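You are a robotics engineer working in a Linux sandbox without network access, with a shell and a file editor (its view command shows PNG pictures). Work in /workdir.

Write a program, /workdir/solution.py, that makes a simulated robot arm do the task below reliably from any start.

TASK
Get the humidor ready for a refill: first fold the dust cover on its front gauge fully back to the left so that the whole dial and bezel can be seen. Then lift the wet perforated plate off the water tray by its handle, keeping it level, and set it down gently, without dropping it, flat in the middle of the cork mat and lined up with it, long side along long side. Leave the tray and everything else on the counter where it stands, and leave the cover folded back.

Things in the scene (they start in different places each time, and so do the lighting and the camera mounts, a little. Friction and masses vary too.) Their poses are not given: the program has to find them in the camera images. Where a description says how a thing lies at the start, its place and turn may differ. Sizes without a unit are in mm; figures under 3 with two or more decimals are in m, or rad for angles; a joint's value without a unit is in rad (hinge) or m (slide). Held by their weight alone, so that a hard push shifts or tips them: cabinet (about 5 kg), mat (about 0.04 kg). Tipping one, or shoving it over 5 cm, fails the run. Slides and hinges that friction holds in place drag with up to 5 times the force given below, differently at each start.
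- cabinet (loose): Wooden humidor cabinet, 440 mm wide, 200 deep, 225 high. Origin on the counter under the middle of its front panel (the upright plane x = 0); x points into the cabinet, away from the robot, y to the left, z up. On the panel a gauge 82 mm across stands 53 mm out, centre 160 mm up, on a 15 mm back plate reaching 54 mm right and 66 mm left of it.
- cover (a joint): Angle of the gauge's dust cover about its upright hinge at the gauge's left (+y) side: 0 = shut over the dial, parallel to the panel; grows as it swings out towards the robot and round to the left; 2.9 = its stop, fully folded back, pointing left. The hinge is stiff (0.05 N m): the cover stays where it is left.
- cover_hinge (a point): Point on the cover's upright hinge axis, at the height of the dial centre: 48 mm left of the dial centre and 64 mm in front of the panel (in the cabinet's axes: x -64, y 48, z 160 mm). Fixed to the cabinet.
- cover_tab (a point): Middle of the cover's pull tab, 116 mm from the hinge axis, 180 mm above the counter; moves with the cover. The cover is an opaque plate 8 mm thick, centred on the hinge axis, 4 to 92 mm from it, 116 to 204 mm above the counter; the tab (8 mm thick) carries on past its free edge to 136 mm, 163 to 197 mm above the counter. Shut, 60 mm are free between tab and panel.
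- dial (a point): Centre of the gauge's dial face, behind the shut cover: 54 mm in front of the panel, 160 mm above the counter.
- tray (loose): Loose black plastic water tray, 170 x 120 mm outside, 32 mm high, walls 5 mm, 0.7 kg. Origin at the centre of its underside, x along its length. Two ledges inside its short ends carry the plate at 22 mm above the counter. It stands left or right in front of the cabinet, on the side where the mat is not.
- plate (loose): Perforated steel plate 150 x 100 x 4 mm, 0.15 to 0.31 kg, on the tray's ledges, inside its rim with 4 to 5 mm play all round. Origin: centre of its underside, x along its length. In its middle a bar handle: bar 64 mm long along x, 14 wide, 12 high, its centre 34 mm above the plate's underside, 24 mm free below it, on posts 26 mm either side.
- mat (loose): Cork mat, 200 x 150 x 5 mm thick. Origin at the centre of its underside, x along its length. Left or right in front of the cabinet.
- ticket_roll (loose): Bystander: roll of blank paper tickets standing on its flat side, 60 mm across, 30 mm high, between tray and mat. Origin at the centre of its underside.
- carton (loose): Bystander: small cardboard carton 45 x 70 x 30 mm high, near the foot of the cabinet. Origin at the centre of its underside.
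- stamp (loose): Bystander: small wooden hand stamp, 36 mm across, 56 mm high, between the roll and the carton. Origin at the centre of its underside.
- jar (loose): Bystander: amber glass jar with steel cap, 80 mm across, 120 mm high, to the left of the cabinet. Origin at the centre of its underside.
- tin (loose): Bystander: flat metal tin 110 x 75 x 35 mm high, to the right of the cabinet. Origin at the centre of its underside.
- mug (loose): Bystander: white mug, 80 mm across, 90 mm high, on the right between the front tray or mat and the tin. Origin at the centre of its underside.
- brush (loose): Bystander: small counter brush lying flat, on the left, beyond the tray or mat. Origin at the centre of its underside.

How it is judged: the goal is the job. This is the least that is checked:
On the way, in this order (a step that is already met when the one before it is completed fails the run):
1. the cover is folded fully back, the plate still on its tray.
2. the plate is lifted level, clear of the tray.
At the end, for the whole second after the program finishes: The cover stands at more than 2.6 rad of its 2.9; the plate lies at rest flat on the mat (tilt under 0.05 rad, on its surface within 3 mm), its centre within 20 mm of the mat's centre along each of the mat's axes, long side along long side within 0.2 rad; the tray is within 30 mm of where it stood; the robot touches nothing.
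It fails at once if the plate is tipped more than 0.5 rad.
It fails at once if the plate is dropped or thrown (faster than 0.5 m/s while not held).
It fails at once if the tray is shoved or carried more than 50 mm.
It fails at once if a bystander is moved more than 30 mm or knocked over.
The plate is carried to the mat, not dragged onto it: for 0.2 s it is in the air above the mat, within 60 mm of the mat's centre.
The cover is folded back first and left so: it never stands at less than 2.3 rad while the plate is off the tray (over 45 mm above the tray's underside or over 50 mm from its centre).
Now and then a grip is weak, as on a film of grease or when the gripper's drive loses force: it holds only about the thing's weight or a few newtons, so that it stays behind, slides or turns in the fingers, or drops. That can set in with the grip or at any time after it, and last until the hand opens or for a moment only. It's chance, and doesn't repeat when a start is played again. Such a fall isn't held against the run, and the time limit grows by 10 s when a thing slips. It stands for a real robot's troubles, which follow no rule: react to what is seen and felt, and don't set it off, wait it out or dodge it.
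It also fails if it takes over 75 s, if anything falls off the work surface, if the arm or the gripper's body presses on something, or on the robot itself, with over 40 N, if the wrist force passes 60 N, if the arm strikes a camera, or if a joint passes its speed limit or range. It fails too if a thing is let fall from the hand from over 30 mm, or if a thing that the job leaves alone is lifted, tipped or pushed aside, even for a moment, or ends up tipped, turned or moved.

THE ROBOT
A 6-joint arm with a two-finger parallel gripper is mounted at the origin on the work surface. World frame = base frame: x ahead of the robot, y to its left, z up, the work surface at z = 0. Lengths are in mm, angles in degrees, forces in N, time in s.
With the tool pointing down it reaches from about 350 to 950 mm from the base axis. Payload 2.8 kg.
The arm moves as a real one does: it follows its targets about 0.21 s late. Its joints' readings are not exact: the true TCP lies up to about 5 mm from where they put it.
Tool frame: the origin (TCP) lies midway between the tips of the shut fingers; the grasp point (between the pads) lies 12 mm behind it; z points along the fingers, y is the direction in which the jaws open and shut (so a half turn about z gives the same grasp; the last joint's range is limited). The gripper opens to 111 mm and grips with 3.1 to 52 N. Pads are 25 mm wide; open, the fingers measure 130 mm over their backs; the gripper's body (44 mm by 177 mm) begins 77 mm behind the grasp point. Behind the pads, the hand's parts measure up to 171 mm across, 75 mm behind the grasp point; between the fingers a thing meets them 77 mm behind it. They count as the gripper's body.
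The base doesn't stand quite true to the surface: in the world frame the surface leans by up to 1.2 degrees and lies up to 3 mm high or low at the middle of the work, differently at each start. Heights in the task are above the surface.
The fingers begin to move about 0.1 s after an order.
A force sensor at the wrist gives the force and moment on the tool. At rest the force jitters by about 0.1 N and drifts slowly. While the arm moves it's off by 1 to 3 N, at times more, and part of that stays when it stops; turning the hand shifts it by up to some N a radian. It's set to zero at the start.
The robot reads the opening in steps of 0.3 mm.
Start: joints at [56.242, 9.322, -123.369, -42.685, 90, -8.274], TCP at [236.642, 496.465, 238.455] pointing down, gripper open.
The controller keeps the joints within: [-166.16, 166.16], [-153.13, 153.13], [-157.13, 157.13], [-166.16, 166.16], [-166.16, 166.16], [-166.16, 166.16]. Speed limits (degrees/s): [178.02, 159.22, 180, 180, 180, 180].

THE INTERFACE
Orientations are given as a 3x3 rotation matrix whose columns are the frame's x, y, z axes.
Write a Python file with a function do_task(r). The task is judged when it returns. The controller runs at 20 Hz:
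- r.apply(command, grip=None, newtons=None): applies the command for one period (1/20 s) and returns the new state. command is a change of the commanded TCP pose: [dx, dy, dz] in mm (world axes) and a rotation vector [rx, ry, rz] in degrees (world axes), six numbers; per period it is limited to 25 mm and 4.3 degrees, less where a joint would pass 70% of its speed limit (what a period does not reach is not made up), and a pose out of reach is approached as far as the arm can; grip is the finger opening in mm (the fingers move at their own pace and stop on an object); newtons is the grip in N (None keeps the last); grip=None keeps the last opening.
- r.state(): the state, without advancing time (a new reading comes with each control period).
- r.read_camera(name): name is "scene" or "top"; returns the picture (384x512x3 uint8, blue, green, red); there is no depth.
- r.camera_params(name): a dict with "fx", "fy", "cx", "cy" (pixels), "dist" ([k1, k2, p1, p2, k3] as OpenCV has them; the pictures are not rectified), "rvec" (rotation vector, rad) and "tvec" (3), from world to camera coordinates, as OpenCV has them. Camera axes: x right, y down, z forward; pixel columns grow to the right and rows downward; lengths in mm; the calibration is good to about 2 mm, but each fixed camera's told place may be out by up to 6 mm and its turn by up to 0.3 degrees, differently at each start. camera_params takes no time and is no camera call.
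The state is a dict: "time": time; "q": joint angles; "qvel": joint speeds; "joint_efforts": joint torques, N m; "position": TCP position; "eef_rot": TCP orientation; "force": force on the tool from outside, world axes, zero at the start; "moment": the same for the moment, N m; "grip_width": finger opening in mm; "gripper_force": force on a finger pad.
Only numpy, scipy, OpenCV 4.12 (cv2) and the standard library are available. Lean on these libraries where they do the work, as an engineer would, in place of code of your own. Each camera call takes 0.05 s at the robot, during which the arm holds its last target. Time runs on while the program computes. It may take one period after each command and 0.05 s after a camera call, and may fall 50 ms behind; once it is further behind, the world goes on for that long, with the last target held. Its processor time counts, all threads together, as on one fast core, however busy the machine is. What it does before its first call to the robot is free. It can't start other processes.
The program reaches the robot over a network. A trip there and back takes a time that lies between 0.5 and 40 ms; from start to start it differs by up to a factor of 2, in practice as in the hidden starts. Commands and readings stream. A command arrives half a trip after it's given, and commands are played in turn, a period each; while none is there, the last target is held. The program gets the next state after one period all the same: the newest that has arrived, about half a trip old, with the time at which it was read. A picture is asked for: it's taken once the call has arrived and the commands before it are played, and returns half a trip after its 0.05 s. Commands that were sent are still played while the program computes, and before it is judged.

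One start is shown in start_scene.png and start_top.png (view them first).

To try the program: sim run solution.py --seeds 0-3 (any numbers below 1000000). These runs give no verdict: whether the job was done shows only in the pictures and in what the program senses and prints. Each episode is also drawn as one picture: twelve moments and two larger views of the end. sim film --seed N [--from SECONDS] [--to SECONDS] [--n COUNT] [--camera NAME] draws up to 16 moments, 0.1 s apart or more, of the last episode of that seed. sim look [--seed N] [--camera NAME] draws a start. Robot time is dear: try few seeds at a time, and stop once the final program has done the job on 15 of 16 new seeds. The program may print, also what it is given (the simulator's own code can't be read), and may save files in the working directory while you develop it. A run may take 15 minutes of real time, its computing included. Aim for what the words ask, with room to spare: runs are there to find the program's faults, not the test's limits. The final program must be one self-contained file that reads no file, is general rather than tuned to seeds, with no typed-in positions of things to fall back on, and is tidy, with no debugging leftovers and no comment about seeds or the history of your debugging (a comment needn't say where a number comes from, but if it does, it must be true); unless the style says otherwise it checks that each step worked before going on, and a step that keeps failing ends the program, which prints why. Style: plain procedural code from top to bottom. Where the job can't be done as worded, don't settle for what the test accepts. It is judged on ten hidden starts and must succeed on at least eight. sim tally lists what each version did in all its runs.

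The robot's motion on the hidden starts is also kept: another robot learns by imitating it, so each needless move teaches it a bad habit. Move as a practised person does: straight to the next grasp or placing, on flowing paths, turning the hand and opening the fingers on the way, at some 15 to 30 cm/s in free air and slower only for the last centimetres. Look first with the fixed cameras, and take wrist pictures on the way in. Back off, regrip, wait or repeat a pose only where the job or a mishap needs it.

View /workdir/start_scene.png

View /workdir/start_top.png

```bash
cd /workdir; ls -la; sim --help; sim run --help; sim look --help; sim film --help; python3 -V; nproc
```

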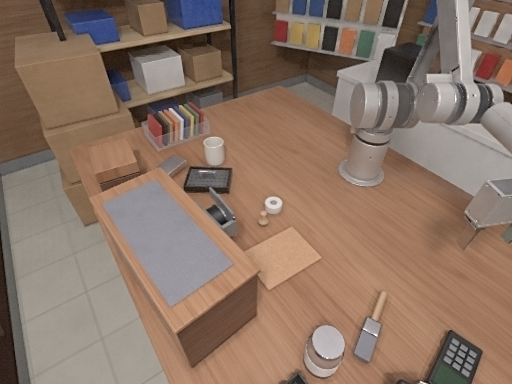

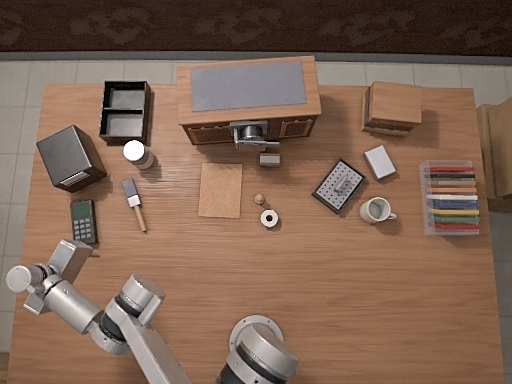

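```text
total 564
drwxr-xr-x  3 agent agent   4096 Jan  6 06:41 .
drwxr-xr-x 23 root  root    4096 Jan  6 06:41 ..
drwxr-xr-x  2 agent agent   4096 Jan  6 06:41 pics
-rw-r--r--  1 agent agent 274487 Jan  1  1970 start_scene.png
-rw-r--r--  1 agent agent 283544 Jan  1  1970 start_top.png
usage: sim [-h] {run,look,film,tally} ...

positional arguments:
  {run,look,film,tally}

options:
  -h, --help            show this help message and exit
usage: sim run [-h] [--seeds SEEDS] [--film] program

positional arguments:
  program

options:
  -h, --help     show this help message and exit
  --seeds SEEDS
  --film
usage: sim look [-h] [--seed SEED] [--camera CAMERA]

options:
  -h, --help       show this help message and exit
  --seed SEED
  --camera CAMERA
usage: sim film [-h] [--seed SEED] [--from START] [--to STOP] [--n N]
                [--camera CAMERA]

options:
  -h, --help       show this help message and exit
  --seed SEED
  --from START
  --to STOP
  --n N
  --camera CAMERA
Python 3.13.15
4
```

```bash
cd /workdir; mkdir -p data; cat > cap.py <<'E'
import numpy as np, cv2, pickle, os, glob
def do_task(r):
    n=len(glob.glob('/workdir/data/s*.pkl'))
    d={}
    for c in ('top','scene'):
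        d[c]=r.read_camera(c); d[c+'_p']=r.camera_params(c)
    d['top2']=r.read_camera('top')
    d['state']=r.state()
    print(n,d['top_p'],d['scene_p'],d['state'])
    pickle.dump(d,open('/workdir/data/s%d.pkl'%n,'wb'))
E
time sim run cap.py --seeds 0-1; ls data pics; sim tally
```

```text
seed 0: ran (1.49 s)
  peaks (forces smoothed over 0.04 s; joint_speed as a share of its limit): {'wrist_N': 0.02, 'joint_speed': 0.0}
  printed:
    0 {'fx': 352.3974176349233, 'fy': 352.3974176349233, 'cx': 255.4733021408497, 'cy': 187.53976754573844, 'dist': array([-0.04099423,  0.        ,  0.        ,  0.        ,  0.        ]), 'rvec': array([ 2.12303817, -2.07889236,  0.22132857]), 'tvec': array([ -18.30374749,  531.51509607, 1168.92671018])} {'fx': 300.4463452947646, 'fy': 300.4463452947646, 'cx': 260.0554341377516, 'cy': 194.38245517358098, 'dist': array([-0.02240969,  0.        ,  0.        ,  0.        ,  0.        ]), 'rvec': array([ 0.86962392,  2.54049676, -1.03945531]), 'tvec': array([ 405.56680344, -127.94066805, 1237.79700643])} {'time': 0.1833, 'q': array([  56.24186554,    9.34415368, -123.40516987,  -42.65646402,
             90.00032317,   -8.27339231]), 'qvel': array([ 0.08294347,  0.01364068, -0.03423009, -0.1665462 , -0.06783725,
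            0.00620693]), 'joint_efforts': array([-9.05353778e-02, -2.30123939e+01,  2.31634024e+01, -4.35483025e+00,
           -1.31968349e-02, -9.32553607e-03]), 'position': array([236.39745467, 496.10541175, 237.83542348]), 'eef_rot': array([[ 4.30270002e-01,  9.02699787e-01, -9.05295506e-04],
           [ 9.02698818e-01, -4.30270888e-01, -1.34430375e-03],
           [-1.60302501e-03, -2.38795607e-04, -9.99998687e-01]]), 'force': array([ 0.09060145,  0.13626924, -0.01745028]), 'moment': array([-0.00043562, -0.02160289, -0.0087113 ]), 'gripper_force': 0.0, 'grip_width': 111.066}
seed 1: ran (1.47 s)
  peaks (forces smoothed over 0.04 s; joint_speed as a share of its limit): {'wrist_N': 0.02, 'joint_speed': 0.0}
  printed:
    0 {'fx': 352.3974176349233, 'fy': 352.3974176349233, 'cx': 255.4733021408497, 'cy': 187.53976754573844, 'dist': array([-0.04099423,  0.        ,  0.        ,  0.        ,  0.        ]), 'rvec': array([ 1.99525681, -2.23051388,  0.2382413 ]), 'tvec': array([  43.59135472,  534.39770637, 1153.30574169])} {'fx': 300.4463452947646, 'fy': 300.4463452947646, 'cx': 260.0554341377516, 'cy': 194.38245517358098, 'dist': array([-0.02240969,  0.        ,  0.        ,  0.        ,  0.        ]), 'rvec': array([ 0.82466464,  2.575864  , -1.07264659]), 'tvec': array([ 443.31076659, -136.87113969, 1224.55829434])} {'time': 0.175, 'q': array([  56.24225055,    9.34346461, -123.40556684,  -42.65637428,
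             90.00040309,   -8.27356614]), 'qvel': array([ 0.06646158,  0.07906238, -0.09965331, -0.03609333,  0.05705683,
            0.08362953]), 'joint_efforts': array([-3.81961386e-01, -2.25385745e+01,  1.66840636e+01, -4.36932619e+00,
           -1.46402430e-02, -4.32622464e-03]), 'position': array([236.39223783, 496.10476475, 237.8383213 ]), 'eef_rot': array([[ 4.30261201e-01,  9.02703983e-01, -9.04483617e-04],
           [ 9.02703020e-01, -4.30262084e-01, -1.34059853e-03],
           [-1.59932864e-03, -2.39672559e-04, -9.99998692e-01]]), 'force': array([ 0.03028991, -0.08659449, -0.16648963]), 'moment': array([-0.00036502,  0.00128938, -0.02051992]), 'gripper_force': 0.0, 'grip_width': 111.066}
2 run
data:
s0.pkl

pics:
version 1, cap.py: 2 runs, on seeds 0-1; peak wrist force 0 N, highest fall 0 mm, largest shift of a thing to be left alone 0 mm
The program as it stands hasn't run.

real	0m3.666s
user	0m0.040s
sys	0m0.004s
```

```bash
cd /workdir; rm data/*; cat > cap.py <<'E'
import numpy as np, cv2, pickle
def do_task(r):
    d={}
    for c in ('top','scene'):
        d[c]=r.read_camera(c); d[c+'_p']=r.camera_params(c)
    d['top2']=r.read_camera('top')
    d['state']=r.state()
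    k='%d'%abs(d['top_p']['tvec'][0]*1e5)
    print('KEY',k)
    pickle.dump(d,open('/workdir/data/k%s.pkl'%k,'wb'))
E
sim run cap.py --seeds 0-11 > cap.log; python3 - <<'E'
import re,os
t=open('/workdir/cap.log').read()
for s,k in re.findall(r'seed (\d+):.*?KEY (\d+)',t,re.S):
    os.rename(f'/workdir/data/k{k}.pkl',f'/workdir/data/s{s}.pkl')
E
ls data pics; sim look --seed 0 --camera top; sim look --seed 0
```

```text
data:
s0.pkl
s1.pkl
s10.pkl
s11.pkl
s2.pkl
s3.pkl
s4.pkl
s5.pkl
s6.pkl
s7.pkl
s8.pkl
s9.pkl

pics:
picture: /workdir/pics/look_1.png
picture: /workdir/pics/look_2.png
```

```bash
cd /workdir; cat > v.py <<'E'
import pickle,cv2,numpy as np
D=[pickle.load(open(f'data/s{i}.pkl','rb')) for i in range(12)]
for c,box in (('top',(110,40,410,260)),('scene',(60,110,380,380))):
  for k in range(2):
    ims=[cv2.resize(d[c][box[1]:box[3],box[0]:box[2]],None,fx=2,fy=2,interpolation=cv2.INTER_CUBIC) for d in D[6*k:6*k+6]]
    cv2.imwrite(f'pics/m_{c}{k}.png',np.vstack([np.hstack(ims[:3]),np.hstack(ims[3:])]))
for d in D:
  for c in ('top','scene'):
    p=d[c+'_p'];R=cv2.Rodrigues(p['rvec'])[0];print(c,(-R.T@p['tvec']).round(),end=' ')
  print(np.std(d['top'].astype(float)-d['top2']))
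print(cv2.imread('pics/look_1.png').shape)
E
python3 v.py
```

View /workdir/pics/m_top0.png

View /workdir/pics/m_top1.png

View /workdir/pics/m_scene0.png

View /workdir/pics/m_scene1.png

```text
top [ 265.  -22. 1256.] scene [922. 500. 782.] 2.6503556136320463
top [ 284.   14. 1240.] scene [919. 530. 767.] 2.911555475878539
top [ 257.  -33. 1235.] scene [892. 524. 777.] 2.6286069824543423
top [ 265.  -27. 1263.] scene [896. 530. 778.] 2.910143628449327
top [ 295.  -12. 1265.] scene [944. 528. 760.] 2.5912880993800105
top [ 268.  -30. 1266.] scene [935. 516. 779.] 2.5688233427269838
top [ 277.   -7. 1240.] scene [935. 534. 778.] 3.0002671500736984
top [ 237.  -28. 1243.] scene [890. 503. 763.] 2.4621799306711054
top [ 272.    9. 1272.] scene [927. 549. 764.] 2.7073918858430943
top [ 295.   -4. 1255.] scene [904. 534. 768.] 2.6232955433045384
top [ 277.  -24. 1261.] scene [943. 516. 752.] 2.397478274526484
top [ 265.    2. 1265.] scene [898. 529. 779.] 2.566544650033668
(384, 512, 3)
```

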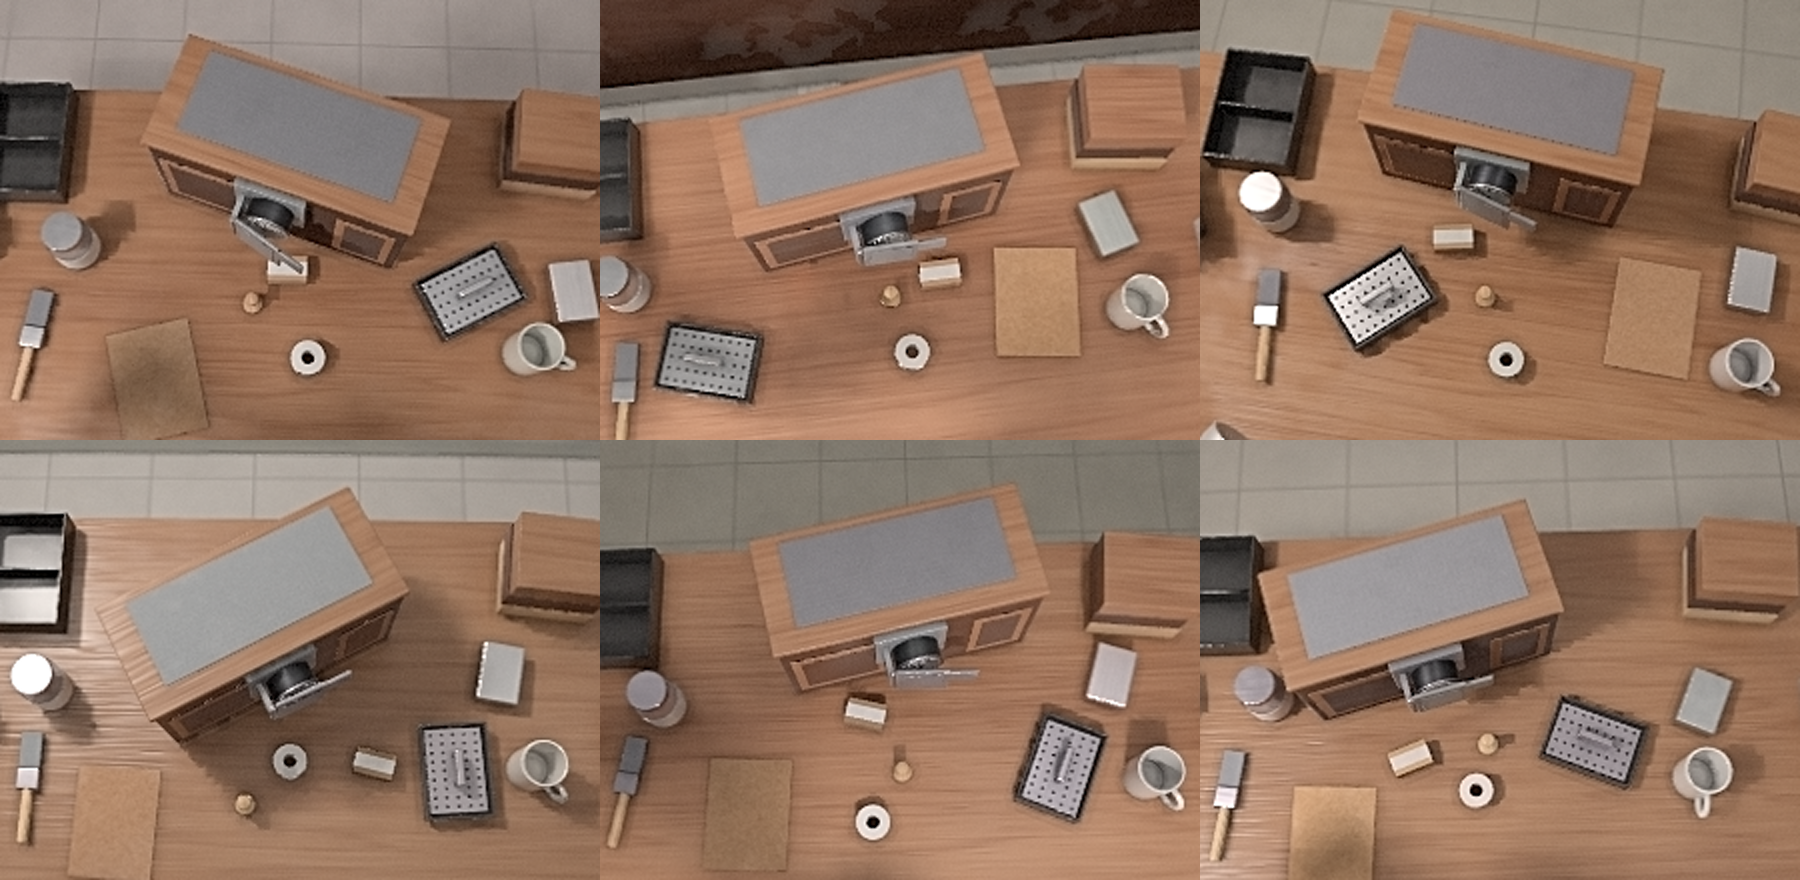

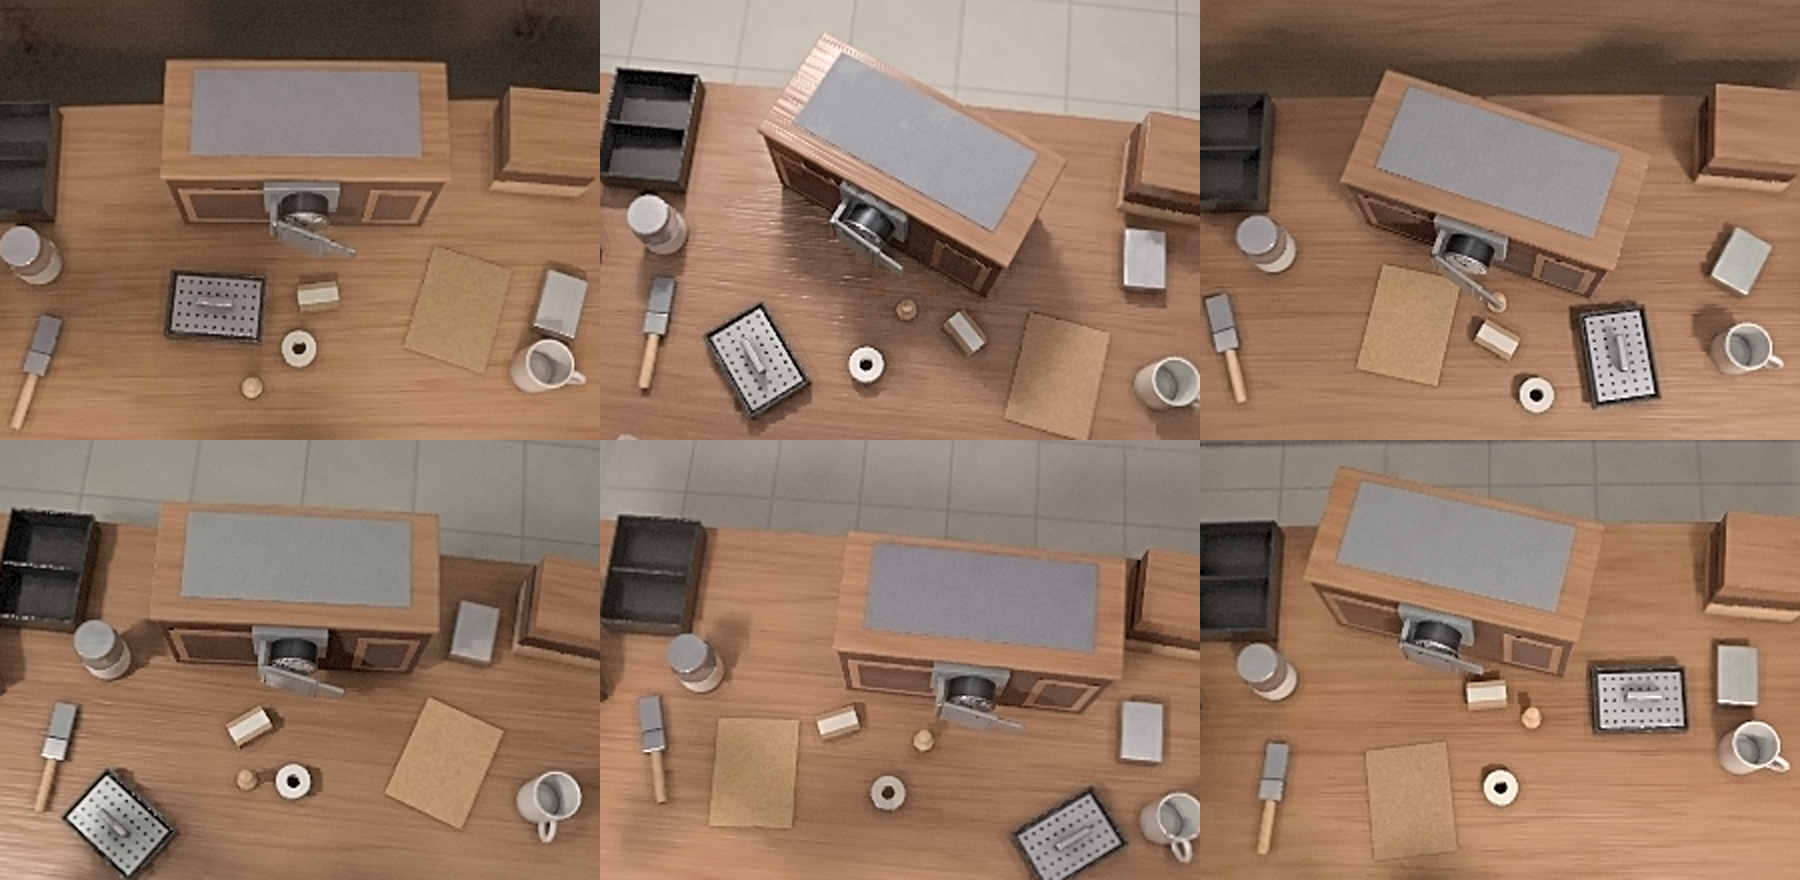

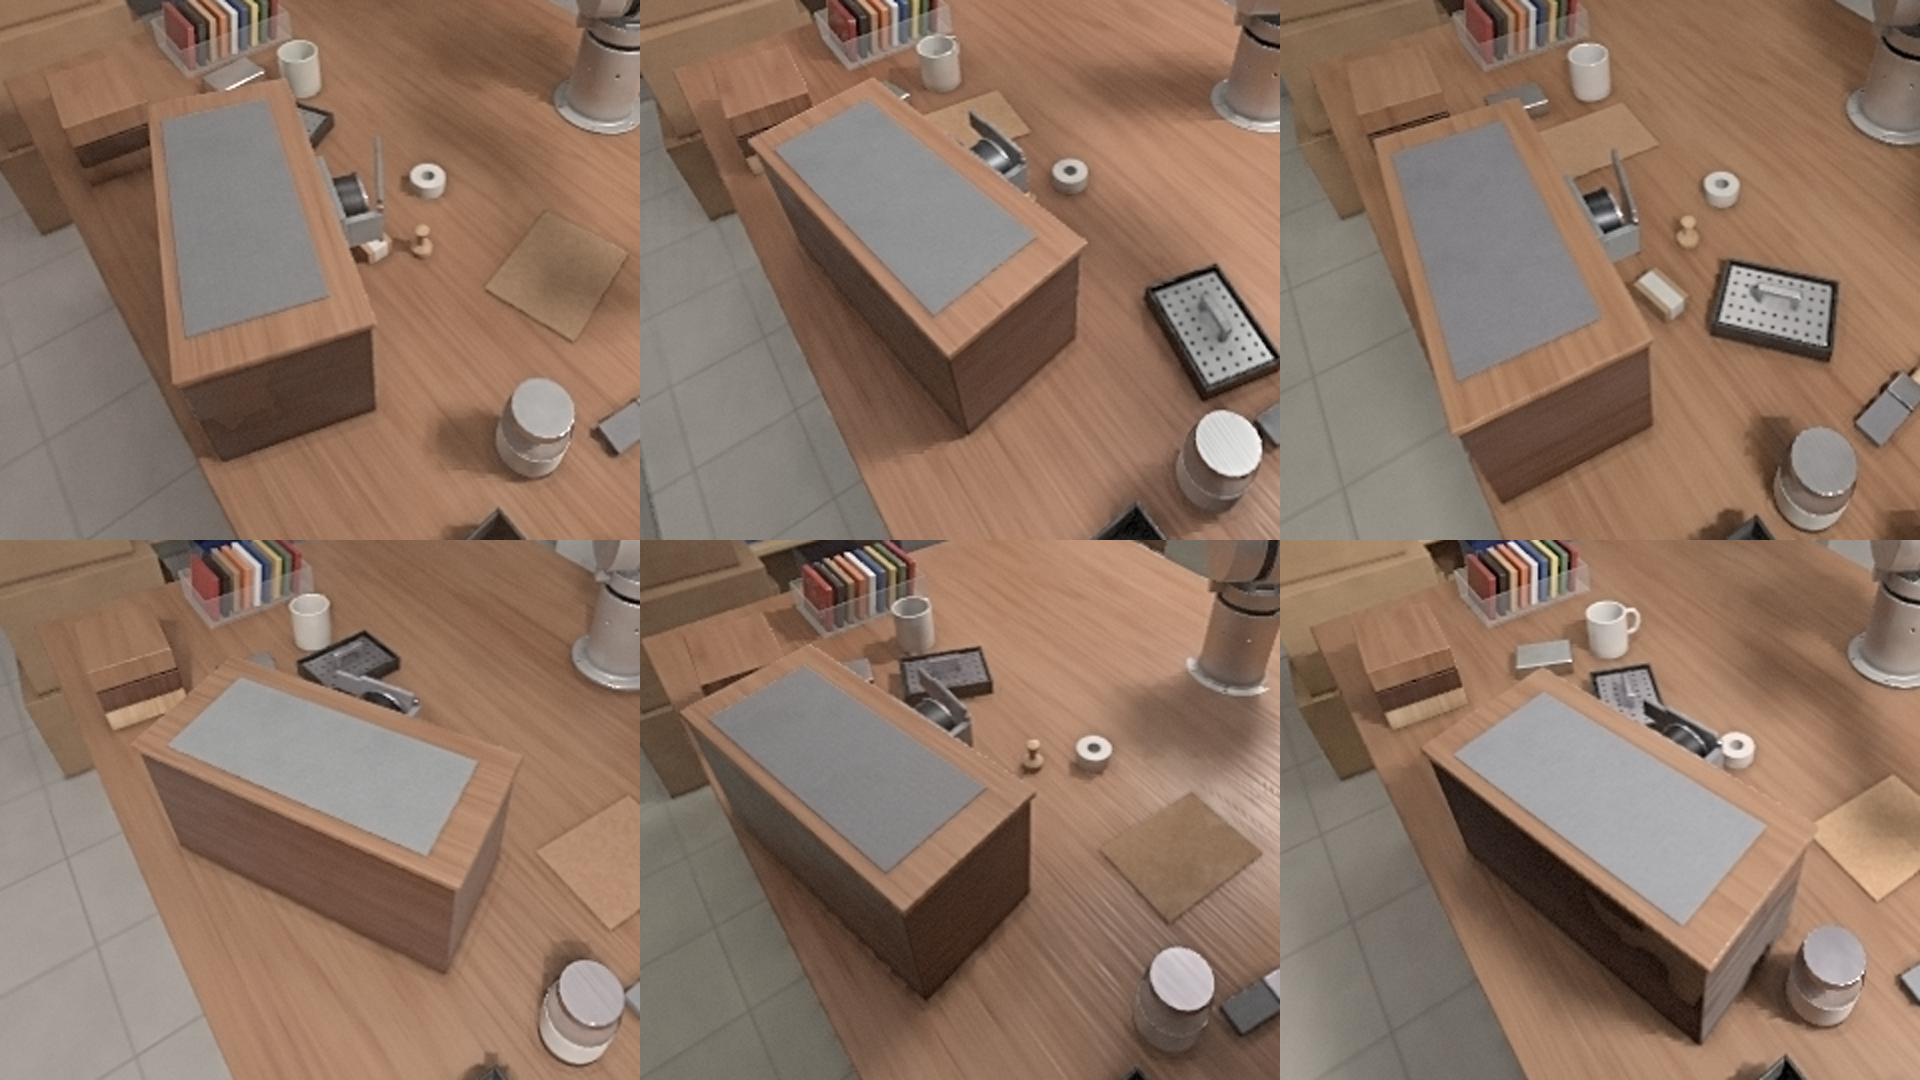

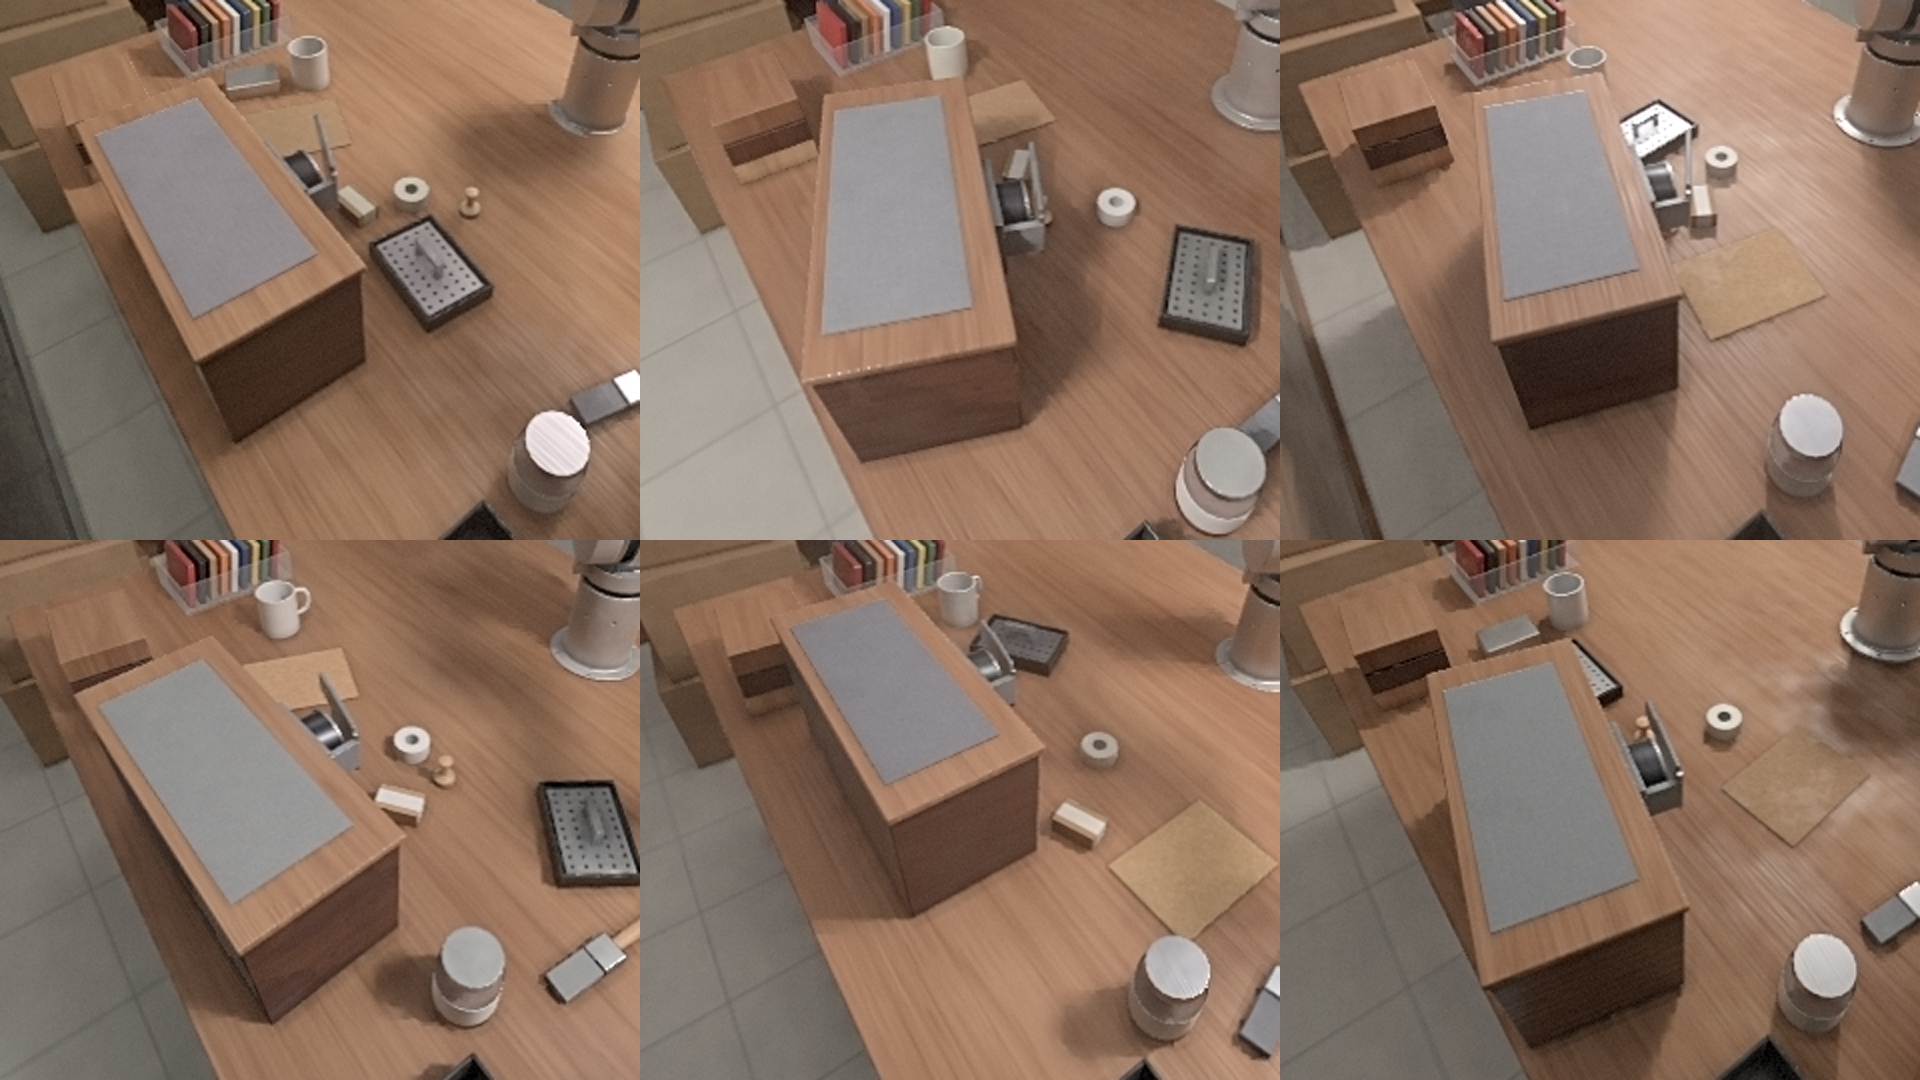

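```bash
cd /workdir; cat > lib.py <<'E'
import pickle,cv2,numpy as np,glob
def load(i): return pickle.load(open(f'/workdir/data/s{i}.pkl','rb'))
def proj(p,P):
    P=np.asarray(P,float);R=cv2.Rodrigues(p['rvec'])[0];c=P@R.T+p['tvec']
    n=c[...,:2]/c[...,2:];n=n*(1+p['dist'][0]*(n**2).sum(-1,keepdims=True))
    return n*[p['fx'],p['fy']]+[p['cx'],p['cy']]
def rect(im,p,z,x0=1000,x1=250,y0=550,y1=-550,s=2,c=(0,0),a=0):
    X,Y=np.meshgrid(np.arange(x0,x1,-s),np.arange(y0,y1,-s),indexing='ij')
    X,Y=c[0]+np.cos(a)*X-np.sin(a)*Y,c[1]+np.sin(a)*X+np.cos(a)*Y
    uv=proj(p,np.dstack([X,Y,X*0+z])).astype(np.float32)
    return cv2.remap(im,uv[...,0],uv[...,1],cv2.INTER_CUBIC)
E
cat > v.py <<'E'
from lib import *
o=[];o2=[]
for i in range(12):
    d=load(i);im=rect(d['top'],d['top_p'],0,s=2.5)
    f=cv2.GaussianBlur(im.astype(np.float32),(0,0),1)+1
    b,g,r=cv2.split(f)
    hue=(g-b)/np.maximum(r-b,8); sat=(r-b)/r
    o.append(np.clip(hue*400-60,0,255).astype(np.uint8)); o2.append(np.clip(sat*400,0,255).astype(np.uint8))
cv2.imwrite('pics/a.png',np.vstack([np.hstack(o[k*4:k*4+4]) for k in range(3)]))
cv2.imwrite('pics/b.png',np.vstack([np.hstack(o2[k*4:k*4+4]) for k in range(3)]))
d=load(0)
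cv2.imwrite('pics/c.png',np.hstack([cv2.resize(d['top'][200:384,0:330],None,fx=3,fy=3,interpolation=cv2.INTER_CUBIC),cv2.resize(d['scene'][80:264,320:512],None,fx=3,fy=3,interpolation=cv2.INTER_CUBIC)]))
E
python3 v.py
```

View /workdir/pics/a.png

View /workdir/pics/b.png

View /workdir/pics/c.png

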